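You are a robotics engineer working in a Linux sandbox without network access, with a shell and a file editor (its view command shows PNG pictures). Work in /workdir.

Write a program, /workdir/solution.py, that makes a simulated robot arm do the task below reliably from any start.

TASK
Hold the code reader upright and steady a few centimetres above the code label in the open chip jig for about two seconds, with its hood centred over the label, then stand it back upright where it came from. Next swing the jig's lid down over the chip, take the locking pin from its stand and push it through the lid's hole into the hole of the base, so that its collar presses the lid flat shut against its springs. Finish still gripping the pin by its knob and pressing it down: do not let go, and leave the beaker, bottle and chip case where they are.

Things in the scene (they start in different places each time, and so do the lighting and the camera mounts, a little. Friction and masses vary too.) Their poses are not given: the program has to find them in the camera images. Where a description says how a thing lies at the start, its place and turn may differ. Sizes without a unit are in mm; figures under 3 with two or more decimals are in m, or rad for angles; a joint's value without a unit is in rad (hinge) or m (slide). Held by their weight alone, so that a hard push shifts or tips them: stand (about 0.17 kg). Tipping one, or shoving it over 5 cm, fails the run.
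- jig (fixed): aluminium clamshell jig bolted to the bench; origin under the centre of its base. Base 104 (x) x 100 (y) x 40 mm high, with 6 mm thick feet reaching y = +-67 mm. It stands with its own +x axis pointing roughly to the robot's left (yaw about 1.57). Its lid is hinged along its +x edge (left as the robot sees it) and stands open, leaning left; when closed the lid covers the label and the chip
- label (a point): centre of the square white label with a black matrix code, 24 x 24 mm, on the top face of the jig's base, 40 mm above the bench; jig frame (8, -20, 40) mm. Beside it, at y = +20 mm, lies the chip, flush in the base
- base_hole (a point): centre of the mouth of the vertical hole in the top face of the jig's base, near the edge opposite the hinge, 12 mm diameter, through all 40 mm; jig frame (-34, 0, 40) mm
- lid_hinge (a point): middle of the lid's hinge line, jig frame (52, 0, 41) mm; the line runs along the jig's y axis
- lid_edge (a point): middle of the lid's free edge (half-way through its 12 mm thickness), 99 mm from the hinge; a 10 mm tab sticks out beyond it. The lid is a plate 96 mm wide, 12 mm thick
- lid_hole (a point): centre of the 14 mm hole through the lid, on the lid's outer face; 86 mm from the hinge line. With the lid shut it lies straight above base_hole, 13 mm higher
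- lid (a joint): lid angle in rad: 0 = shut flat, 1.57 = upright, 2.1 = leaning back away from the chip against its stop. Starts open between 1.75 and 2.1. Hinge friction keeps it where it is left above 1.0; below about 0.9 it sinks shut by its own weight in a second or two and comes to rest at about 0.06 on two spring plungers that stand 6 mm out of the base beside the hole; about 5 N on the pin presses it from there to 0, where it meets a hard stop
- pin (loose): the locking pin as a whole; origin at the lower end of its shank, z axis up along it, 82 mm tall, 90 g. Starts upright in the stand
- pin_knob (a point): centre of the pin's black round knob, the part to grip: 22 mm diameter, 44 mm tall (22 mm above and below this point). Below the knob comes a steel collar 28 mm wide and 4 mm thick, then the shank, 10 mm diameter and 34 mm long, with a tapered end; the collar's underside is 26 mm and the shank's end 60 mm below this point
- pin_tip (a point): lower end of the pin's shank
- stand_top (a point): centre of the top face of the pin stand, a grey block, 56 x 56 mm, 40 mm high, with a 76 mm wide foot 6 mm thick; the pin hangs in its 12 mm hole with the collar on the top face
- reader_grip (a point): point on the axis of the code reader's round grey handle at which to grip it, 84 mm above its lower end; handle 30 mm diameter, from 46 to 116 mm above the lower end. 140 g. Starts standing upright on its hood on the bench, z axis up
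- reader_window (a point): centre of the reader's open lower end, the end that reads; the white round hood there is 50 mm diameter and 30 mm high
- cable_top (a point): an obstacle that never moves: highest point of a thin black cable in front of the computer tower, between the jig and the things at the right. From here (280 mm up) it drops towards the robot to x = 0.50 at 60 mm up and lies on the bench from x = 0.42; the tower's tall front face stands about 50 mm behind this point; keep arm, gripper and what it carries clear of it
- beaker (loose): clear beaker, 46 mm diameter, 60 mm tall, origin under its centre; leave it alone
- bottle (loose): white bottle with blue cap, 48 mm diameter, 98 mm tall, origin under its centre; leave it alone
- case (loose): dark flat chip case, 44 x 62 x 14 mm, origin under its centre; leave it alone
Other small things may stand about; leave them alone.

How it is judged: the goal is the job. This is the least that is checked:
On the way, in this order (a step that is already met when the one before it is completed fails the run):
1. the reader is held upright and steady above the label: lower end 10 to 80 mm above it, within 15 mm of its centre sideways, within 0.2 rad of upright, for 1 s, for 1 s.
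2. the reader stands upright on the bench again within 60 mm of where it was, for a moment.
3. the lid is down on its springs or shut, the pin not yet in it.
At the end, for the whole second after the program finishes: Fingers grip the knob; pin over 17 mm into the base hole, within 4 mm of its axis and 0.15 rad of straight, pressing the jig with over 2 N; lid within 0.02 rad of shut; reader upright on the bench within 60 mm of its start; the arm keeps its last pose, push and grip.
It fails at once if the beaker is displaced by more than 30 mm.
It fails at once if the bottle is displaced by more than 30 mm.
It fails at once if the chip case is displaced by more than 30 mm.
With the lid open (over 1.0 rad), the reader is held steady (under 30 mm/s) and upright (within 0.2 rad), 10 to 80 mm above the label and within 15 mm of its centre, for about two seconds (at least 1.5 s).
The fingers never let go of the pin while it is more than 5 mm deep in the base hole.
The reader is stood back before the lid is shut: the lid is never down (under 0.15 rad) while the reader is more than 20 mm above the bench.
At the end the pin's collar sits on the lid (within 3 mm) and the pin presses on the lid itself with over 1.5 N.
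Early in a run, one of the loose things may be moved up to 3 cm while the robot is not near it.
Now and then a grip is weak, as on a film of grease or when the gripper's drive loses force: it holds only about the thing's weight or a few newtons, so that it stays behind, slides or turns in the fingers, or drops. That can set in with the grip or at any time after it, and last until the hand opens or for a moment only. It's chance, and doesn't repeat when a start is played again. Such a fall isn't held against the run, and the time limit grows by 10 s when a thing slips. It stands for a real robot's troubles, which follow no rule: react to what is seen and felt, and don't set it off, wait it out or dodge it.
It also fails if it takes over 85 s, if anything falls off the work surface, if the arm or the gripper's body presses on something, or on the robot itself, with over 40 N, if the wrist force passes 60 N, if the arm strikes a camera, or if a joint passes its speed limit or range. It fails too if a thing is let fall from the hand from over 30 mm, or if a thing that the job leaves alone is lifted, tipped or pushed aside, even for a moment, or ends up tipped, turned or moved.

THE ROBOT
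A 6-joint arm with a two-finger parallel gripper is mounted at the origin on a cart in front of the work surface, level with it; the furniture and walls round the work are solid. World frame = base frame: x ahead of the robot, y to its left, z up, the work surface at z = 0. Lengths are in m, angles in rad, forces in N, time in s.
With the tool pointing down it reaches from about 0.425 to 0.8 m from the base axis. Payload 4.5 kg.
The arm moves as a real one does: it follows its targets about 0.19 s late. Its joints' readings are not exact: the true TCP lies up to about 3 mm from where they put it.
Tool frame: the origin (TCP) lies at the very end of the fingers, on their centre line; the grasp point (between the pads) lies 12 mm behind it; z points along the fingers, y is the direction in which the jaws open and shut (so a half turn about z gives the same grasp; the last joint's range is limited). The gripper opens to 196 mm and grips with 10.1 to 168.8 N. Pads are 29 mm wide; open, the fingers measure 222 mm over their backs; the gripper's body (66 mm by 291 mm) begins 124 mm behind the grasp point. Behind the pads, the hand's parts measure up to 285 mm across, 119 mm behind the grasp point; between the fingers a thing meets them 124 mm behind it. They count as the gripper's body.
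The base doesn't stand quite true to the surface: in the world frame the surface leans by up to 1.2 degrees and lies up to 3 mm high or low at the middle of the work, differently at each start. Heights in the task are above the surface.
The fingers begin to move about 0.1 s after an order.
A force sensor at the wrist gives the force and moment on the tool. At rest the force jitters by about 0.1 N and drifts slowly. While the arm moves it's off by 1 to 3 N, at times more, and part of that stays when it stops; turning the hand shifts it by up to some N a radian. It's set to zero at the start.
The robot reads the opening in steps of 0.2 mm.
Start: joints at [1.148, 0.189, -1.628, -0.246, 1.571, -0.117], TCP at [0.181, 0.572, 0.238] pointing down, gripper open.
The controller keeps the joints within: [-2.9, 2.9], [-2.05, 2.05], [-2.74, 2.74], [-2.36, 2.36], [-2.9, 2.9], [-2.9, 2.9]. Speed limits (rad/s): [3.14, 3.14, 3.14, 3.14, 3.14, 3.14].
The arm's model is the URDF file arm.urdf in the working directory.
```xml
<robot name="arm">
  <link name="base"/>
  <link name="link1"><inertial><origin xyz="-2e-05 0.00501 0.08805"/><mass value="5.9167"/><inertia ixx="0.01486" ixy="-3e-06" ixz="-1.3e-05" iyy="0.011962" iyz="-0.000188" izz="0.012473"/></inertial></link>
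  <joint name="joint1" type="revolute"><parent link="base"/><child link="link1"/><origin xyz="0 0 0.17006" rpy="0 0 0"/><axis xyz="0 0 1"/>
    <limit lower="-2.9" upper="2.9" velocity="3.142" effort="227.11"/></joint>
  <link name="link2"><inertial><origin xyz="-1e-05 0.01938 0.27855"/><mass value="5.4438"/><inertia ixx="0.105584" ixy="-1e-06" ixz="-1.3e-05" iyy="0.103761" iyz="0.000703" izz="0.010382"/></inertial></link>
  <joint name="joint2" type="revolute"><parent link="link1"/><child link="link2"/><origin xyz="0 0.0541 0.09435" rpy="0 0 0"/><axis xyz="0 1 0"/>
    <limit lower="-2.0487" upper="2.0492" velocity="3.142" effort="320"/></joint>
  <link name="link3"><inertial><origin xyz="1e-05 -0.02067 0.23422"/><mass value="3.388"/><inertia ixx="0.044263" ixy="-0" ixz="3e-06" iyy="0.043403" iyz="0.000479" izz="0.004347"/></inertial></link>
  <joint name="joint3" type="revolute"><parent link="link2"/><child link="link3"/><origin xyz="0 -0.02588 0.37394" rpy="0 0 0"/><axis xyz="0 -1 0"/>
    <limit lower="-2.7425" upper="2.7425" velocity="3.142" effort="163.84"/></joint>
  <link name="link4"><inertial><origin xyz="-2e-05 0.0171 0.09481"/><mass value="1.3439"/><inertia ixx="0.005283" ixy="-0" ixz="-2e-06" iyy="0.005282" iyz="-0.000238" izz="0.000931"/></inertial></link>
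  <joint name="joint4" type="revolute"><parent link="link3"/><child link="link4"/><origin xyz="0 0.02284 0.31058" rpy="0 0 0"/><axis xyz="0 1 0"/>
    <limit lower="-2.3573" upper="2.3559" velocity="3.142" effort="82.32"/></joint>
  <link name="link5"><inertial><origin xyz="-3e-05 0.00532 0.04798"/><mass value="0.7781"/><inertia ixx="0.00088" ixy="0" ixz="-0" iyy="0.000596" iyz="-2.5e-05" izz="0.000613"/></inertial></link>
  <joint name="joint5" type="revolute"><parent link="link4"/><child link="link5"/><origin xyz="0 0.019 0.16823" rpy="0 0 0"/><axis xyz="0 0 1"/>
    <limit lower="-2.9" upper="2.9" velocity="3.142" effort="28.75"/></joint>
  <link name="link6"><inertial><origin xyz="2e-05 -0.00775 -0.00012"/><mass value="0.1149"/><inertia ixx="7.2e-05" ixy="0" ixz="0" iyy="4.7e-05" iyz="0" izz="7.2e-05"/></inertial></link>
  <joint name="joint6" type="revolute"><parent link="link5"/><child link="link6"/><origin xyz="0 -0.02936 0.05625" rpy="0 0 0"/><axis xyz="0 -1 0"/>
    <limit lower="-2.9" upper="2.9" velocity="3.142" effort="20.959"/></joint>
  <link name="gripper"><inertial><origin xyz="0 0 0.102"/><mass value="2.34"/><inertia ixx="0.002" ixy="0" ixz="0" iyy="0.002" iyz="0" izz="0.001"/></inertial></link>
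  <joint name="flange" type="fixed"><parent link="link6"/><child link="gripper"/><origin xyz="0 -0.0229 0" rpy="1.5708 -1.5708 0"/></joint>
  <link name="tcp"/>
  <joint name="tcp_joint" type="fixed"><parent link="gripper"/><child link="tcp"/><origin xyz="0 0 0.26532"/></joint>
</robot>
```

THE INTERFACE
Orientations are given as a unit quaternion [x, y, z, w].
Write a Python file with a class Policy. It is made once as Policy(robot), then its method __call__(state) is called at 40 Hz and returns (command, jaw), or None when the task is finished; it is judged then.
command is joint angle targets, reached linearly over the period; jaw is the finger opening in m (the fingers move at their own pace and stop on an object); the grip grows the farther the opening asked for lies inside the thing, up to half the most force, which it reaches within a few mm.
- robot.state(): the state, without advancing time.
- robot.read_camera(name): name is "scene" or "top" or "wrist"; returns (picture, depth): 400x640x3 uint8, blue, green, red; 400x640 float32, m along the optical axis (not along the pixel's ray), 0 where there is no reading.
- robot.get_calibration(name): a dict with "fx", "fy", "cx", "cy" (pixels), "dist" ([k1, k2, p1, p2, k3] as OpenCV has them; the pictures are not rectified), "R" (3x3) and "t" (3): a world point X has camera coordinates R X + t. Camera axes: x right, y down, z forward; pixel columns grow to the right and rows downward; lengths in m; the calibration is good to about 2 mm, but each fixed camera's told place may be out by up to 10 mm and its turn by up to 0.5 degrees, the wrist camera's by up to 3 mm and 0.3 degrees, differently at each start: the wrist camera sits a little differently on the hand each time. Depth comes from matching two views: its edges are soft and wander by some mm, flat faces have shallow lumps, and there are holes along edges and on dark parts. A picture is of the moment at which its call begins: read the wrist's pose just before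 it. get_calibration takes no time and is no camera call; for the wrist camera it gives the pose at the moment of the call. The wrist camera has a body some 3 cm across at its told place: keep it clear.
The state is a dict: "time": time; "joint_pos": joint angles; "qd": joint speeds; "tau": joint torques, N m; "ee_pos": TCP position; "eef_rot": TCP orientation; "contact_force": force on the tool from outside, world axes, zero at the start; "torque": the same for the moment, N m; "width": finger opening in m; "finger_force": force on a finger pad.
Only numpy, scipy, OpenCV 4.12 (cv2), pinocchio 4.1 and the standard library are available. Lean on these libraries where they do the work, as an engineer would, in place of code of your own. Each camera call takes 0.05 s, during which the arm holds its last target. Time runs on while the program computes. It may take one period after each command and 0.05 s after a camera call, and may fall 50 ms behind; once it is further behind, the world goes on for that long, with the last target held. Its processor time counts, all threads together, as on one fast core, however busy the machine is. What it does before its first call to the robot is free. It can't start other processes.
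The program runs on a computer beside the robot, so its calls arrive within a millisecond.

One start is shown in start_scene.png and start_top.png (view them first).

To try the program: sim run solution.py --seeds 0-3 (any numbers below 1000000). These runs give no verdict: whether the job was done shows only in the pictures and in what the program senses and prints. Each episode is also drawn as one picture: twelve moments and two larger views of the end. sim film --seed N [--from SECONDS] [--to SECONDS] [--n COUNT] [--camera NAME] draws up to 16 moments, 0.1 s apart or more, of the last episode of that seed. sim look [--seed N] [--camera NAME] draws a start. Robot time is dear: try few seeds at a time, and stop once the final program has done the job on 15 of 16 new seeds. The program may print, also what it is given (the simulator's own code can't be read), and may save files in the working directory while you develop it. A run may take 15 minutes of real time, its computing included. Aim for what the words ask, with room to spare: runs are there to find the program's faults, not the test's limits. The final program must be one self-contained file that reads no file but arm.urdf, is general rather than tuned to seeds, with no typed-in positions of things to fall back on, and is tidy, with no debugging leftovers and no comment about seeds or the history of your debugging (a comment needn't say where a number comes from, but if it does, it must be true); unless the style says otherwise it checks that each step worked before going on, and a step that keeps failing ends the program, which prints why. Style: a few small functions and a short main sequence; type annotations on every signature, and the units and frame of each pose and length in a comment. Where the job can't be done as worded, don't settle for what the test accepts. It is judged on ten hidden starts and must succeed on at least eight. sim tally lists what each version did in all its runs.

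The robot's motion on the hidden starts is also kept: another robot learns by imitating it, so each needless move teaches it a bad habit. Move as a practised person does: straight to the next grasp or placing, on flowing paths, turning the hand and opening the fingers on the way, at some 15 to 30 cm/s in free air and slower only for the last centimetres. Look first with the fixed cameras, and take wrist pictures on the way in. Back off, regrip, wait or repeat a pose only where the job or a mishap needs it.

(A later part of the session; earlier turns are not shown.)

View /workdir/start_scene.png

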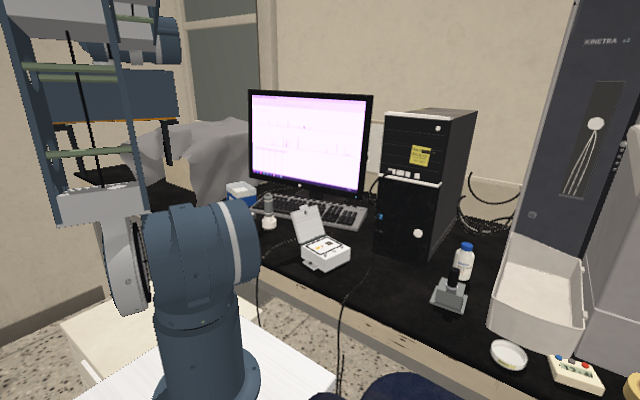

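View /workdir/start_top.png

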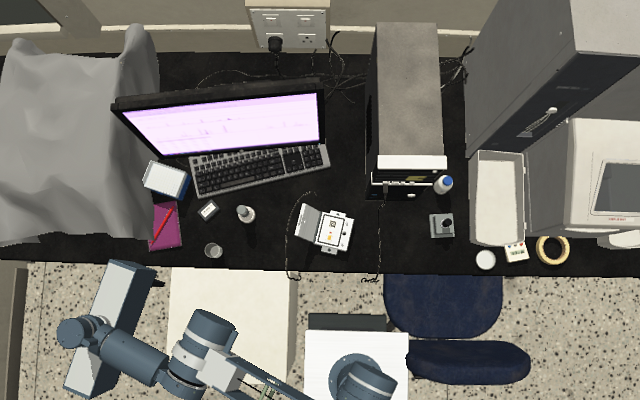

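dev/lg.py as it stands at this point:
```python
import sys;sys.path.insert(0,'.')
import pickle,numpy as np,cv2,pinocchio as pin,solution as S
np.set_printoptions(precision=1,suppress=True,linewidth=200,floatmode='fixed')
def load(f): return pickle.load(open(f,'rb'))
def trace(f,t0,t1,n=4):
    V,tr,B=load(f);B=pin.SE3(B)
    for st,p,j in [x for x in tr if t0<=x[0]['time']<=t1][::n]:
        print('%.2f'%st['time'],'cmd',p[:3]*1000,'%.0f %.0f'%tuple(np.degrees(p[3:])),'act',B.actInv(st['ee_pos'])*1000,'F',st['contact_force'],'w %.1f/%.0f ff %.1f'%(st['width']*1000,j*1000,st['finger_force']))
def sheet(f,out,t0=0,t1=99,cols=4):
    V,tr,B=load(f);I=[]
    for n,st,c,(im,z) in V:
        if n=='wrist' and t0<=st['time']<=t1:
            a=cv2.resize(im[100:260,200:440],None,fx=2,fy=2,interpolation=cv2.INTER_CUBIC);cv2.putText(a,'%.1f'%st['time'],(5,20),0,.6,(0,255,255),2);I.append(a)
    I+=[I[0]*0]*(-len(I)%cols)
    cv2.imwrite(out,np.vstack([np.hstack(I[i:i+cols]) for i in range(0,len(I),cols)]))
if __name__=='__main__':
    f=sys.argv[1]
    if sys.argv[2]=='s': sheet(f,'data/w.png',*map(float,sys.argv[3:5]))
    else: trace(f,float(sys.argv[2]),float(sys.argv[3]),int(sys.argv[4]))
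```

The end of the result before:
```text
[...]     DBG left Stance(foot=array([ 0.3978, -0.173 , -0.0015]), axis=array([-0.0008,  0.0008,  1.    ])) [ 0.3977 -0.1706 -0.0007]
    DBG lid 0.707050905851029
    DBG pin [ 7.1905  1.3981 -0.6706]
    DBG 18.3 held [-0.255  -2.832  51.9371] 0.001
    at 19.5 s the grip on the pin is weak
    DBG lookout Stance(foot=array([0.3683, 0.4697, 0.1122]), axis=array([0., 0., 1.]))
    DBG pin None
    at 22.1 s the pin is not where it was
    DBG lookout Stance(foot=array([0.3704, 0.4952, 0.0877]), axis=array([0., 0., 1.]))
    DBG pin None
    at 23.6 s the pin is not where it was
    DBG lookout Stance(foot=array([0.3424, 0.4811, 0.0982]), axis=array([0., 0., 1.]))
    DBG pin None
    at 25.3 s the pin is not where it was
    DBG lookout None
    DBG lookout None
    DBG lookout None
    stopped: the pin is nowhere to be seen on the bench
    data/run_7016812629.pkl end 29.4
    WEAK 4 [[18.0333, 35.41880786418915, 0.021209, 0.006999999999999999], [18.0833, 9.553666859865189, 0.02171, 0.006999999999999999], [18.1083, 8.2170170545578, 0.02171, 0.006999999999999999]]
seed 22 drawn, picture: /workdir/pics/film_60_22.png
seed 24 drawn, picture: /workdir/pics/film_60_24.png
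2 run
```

```bash
cd /workdir; python3 dev/lg.py data/run_7016812629.pkl 17.8 20 3;  python3 dev/lg.py data/run_7016812629.pkl s 16 24; sim film --seed 24 --from 17.8 --to 20.4 --n 12 --camera wrist
```

View /workdir/data/w.png

```text
17.81 cmd [441.6 368.3  52.1] -6 0 act [441.9 368.3  49.7] F [0.1 0.6 1.0] w 20.9/7 ff 84.4
17.88 cmd [441.6 368.3  57.7] -6 0 act [441.9 368.3  49.8] F [1.8 1.4 1.3] w 20.9/7 ff 84.4
17.96 cmd [441.6 368.3  67.5] -6 0 act [440.9 367.6  50.3] F [ 1.1  0.7 -3.4] w 20.9/7 ff 84.4
18.03 cmd [441.6 368.3  81.2] -6 0 act [440.6 367.4  54.3] F [ 0.3  1.1 -2.9] w 21.2/7 ff 35.4
18.11 cmd [441.6 368.3  91.5] -6 -0 act [440.9 367.6  62.1] F [-0.0  1.8 -2.3] w 21.7/7 ff 8.2
18.23 cmd [441.6 368.3  91.5] -6 -0 act [441.7 368.2  79.7] F [0.7 0.6 0.0] w 20.9/7 ff 84.4
18.36 cmd [441.6 368.3  90.5] -6 -0 act [441.8 368.3  88.1] F [ 0.2  1.2 -1.0] w 20.9/7 ff 84.4
18.43 cmd [441.6 368.3  87.3] -6 -0 act [441.5 368.2  89.5] F [ 0.7  1.0 -0.8] w 20.9/7 ff 84.4
18.51 cmd [441.6 368.3  81.1] -6 -0 act [441.5 368.2  89.7] F [ 0.3  0.6 -1.4] w 20.9/7 ff 84.4
18.58 cmd [441.6 368.3  73.7] -6 -0 act [442.2 368.6  88.7] F [0.7 1.2 0.5] w 20.9/7 ff 84.4
18.66 cmd [441.6 368.3  66.7] -6 -0 act [442.3 368.6  84.5] F [0.8 1.2 0.2] w 20.9/7 ff 84.4
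18.73 cmd [441.6 368.3  61.7] -6 -0 act [442.1 368.4  78.2] F [ 1.8  1.6 -0.8] w 20.9/7 ff 84.4
18.81 cmd [441.6 368.3  59.1] -6 -0 act [441.9 368.2  71.5] F [ 0.5  1.3 -1.3] w 20.9/7 ff 84.4
18.88 cmd [441.6 368.3  57.9] -6 -0 act [441.6 368.0  65.9] F [ 1.0  0.8 -1.9] w 20.9/7 ff 84.4
18.96 cmd [441.6 368.3  57.8] -6 -0 act [441.6 368.0  62.0] F [ 1.2  1.3 -1.5] w 20.9/7 ff 84.4
19.03 cmd [441.6 368.3  57.8] -6 -0 act [441.7 368.0  59.8] F [ 0.8  0.4 -2.2] w 20.9/62 ff 84.4
19.11 cmd [441.6 368.3  57.8] -6 -0 act [441.9 368.2  58.9] F [ 0.6  1.4 -0.3] w 23.4/62 ff 0.0
19.18 cmd [441.6 368.3  57.8] -6 -0 act [442.0 368.3  58.5] F [0.9 1.2 0.4] w 23.9/62 ff 0.0
19.26 cmd [441.6 368.3  57.8] -6 -0 act [442.0 368.3  58.3] F [0.9 0.9 0.1] w 24.0/62 ff 0.0
19.33 cmd [441.6 368.3  57.8] -6 -0 act [442.0 368.2  58.2] F [0.7 0.9 0.1] w 24.0/62 ff 0.0
19.41 cmd [441.6 368.3  57.8] -6 -0 act [441.9 368.2  58.1] F [0.5 0.8 0.2] w 24.0/62 ff 0.0
19.48 cmd [441.6 368.3  57.8] -6 -0 act [441.8 368.3  58.0] F [0.5 0.9 0.2] w 28.9/62 ff 0.0
19.56 cmd [441.6 368.3  57.8] -6 -0 act [441.7 368.3  57.9] F [ 0.6  1.2 -0.2] w 42.8/62 ff 0.0
19.63 cmd [441.6 368.3  57.8] -6 -0 act [441.7 368.3  57.9] F [0.6 0.8 0.1] w 56.8/62 ff 0.0
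19.76 cmd [441.6 368.3  58.8] -6 -0 act [441.6 368.3  57.9] F [0.7 0.8 0.2] w 61.6/62 ff 0.0
19.83 cmd [441.6 368.3  62.1] -6 -0 act [441.7 368.4  57.9] F [0.5 0.6 0.1] w 62.0/62 ff 0.0
19.91 cmd [441.6 368.3  69.0] -6 -0 act [441.2 368.1  57.9] F [ 0.5  0.6 -0.5] w 62.0/62 ff 0.0
19.98 cmd [441.6 368.3  80.2] -6 -0 act [440.7 367.7  59.7] F [ 0.5  0.5 -1.2] w 62.0/62 ff 0.0
picture: /workdir/pics/part_0_24.png
```

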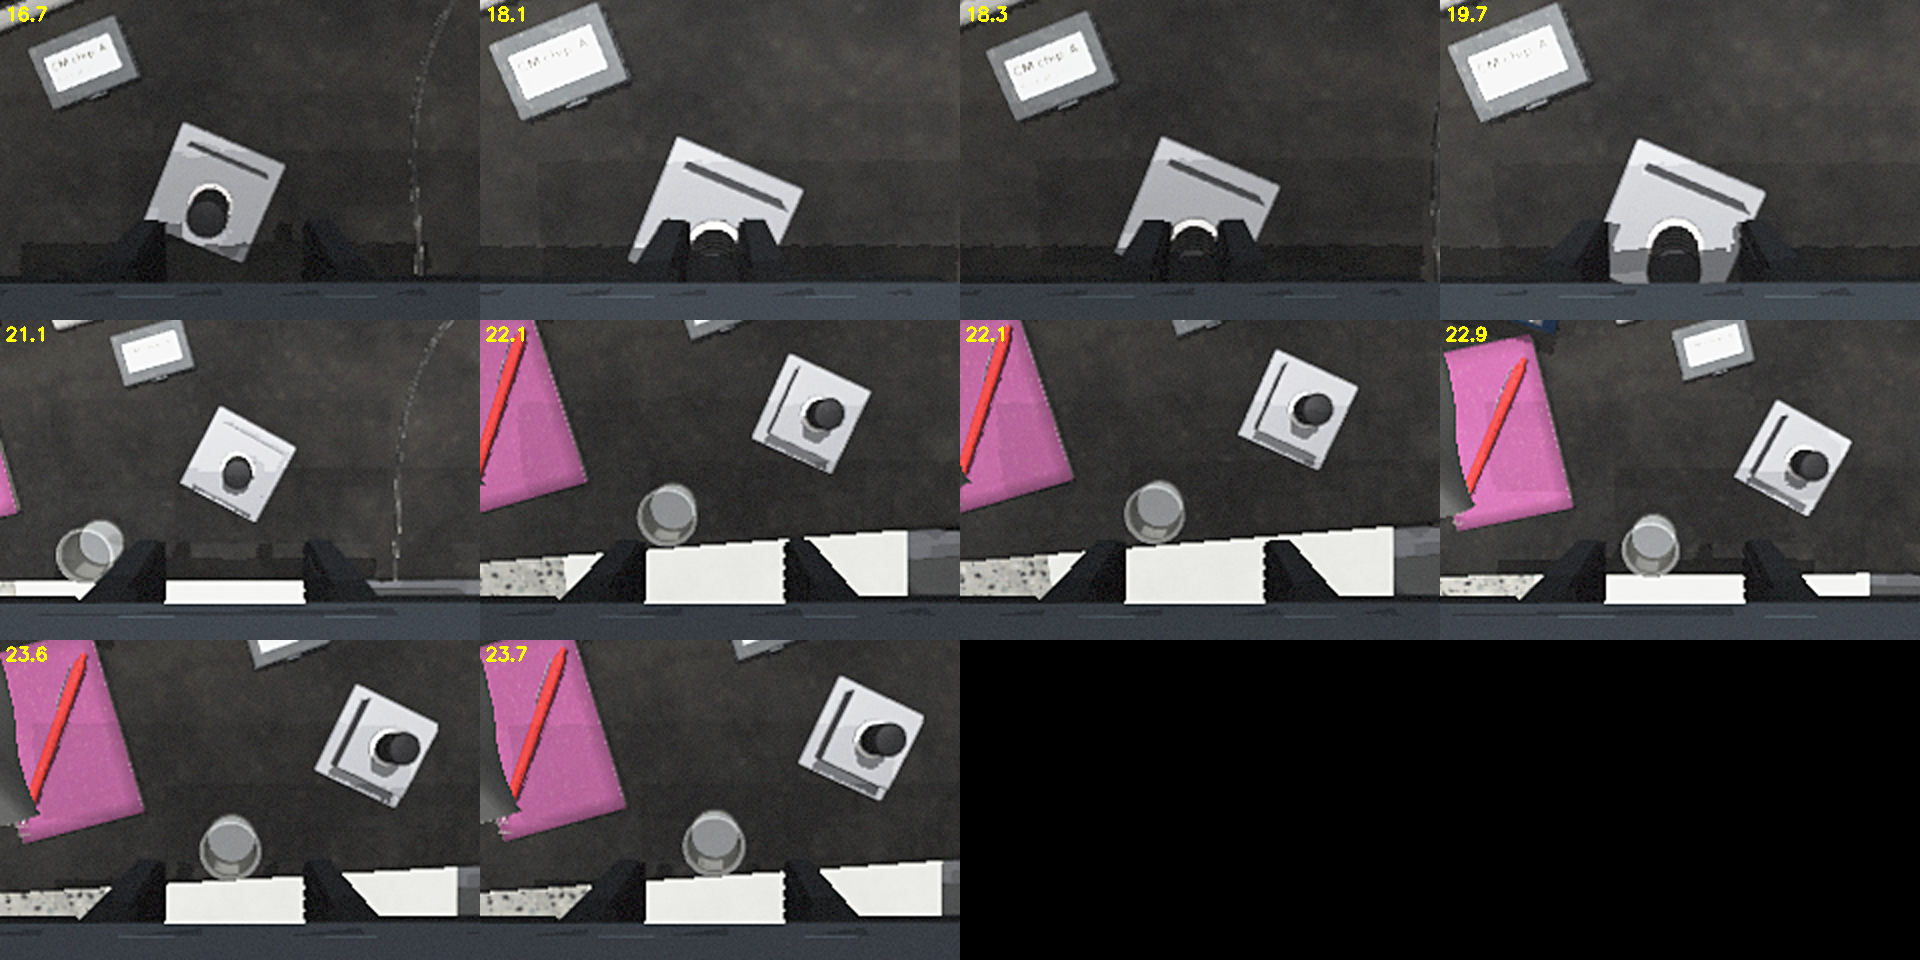

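```bash
cd /workdir; for s in 21 23; do sim film --seed $s --from 4.2 --to 8.5 --n 4 --camera top; done; sim film --seed 22 --from 18.4 --to 22 --n 4 --camera top; python3 -c "
import cv2,glob,os,numpy as np
f=sorted(glob.glob('pics/part_*'),key=os.path.getmtime)[-3:];I=[cv2.imread(x) for x in f];print([i.shape for i in I]);cv2.imwrite('data/w.png',np.vstack(I))"
```

View /workdir/data/w.png

```text
picture: /workdir/pics/part_1_21.png
picture: /workdir/pics/part_2_23.png
picture: /workdir/pics/part_3_22.png
[(900, 1200, 3), (900, 1200, 3), (900, 1200, 3)]
```

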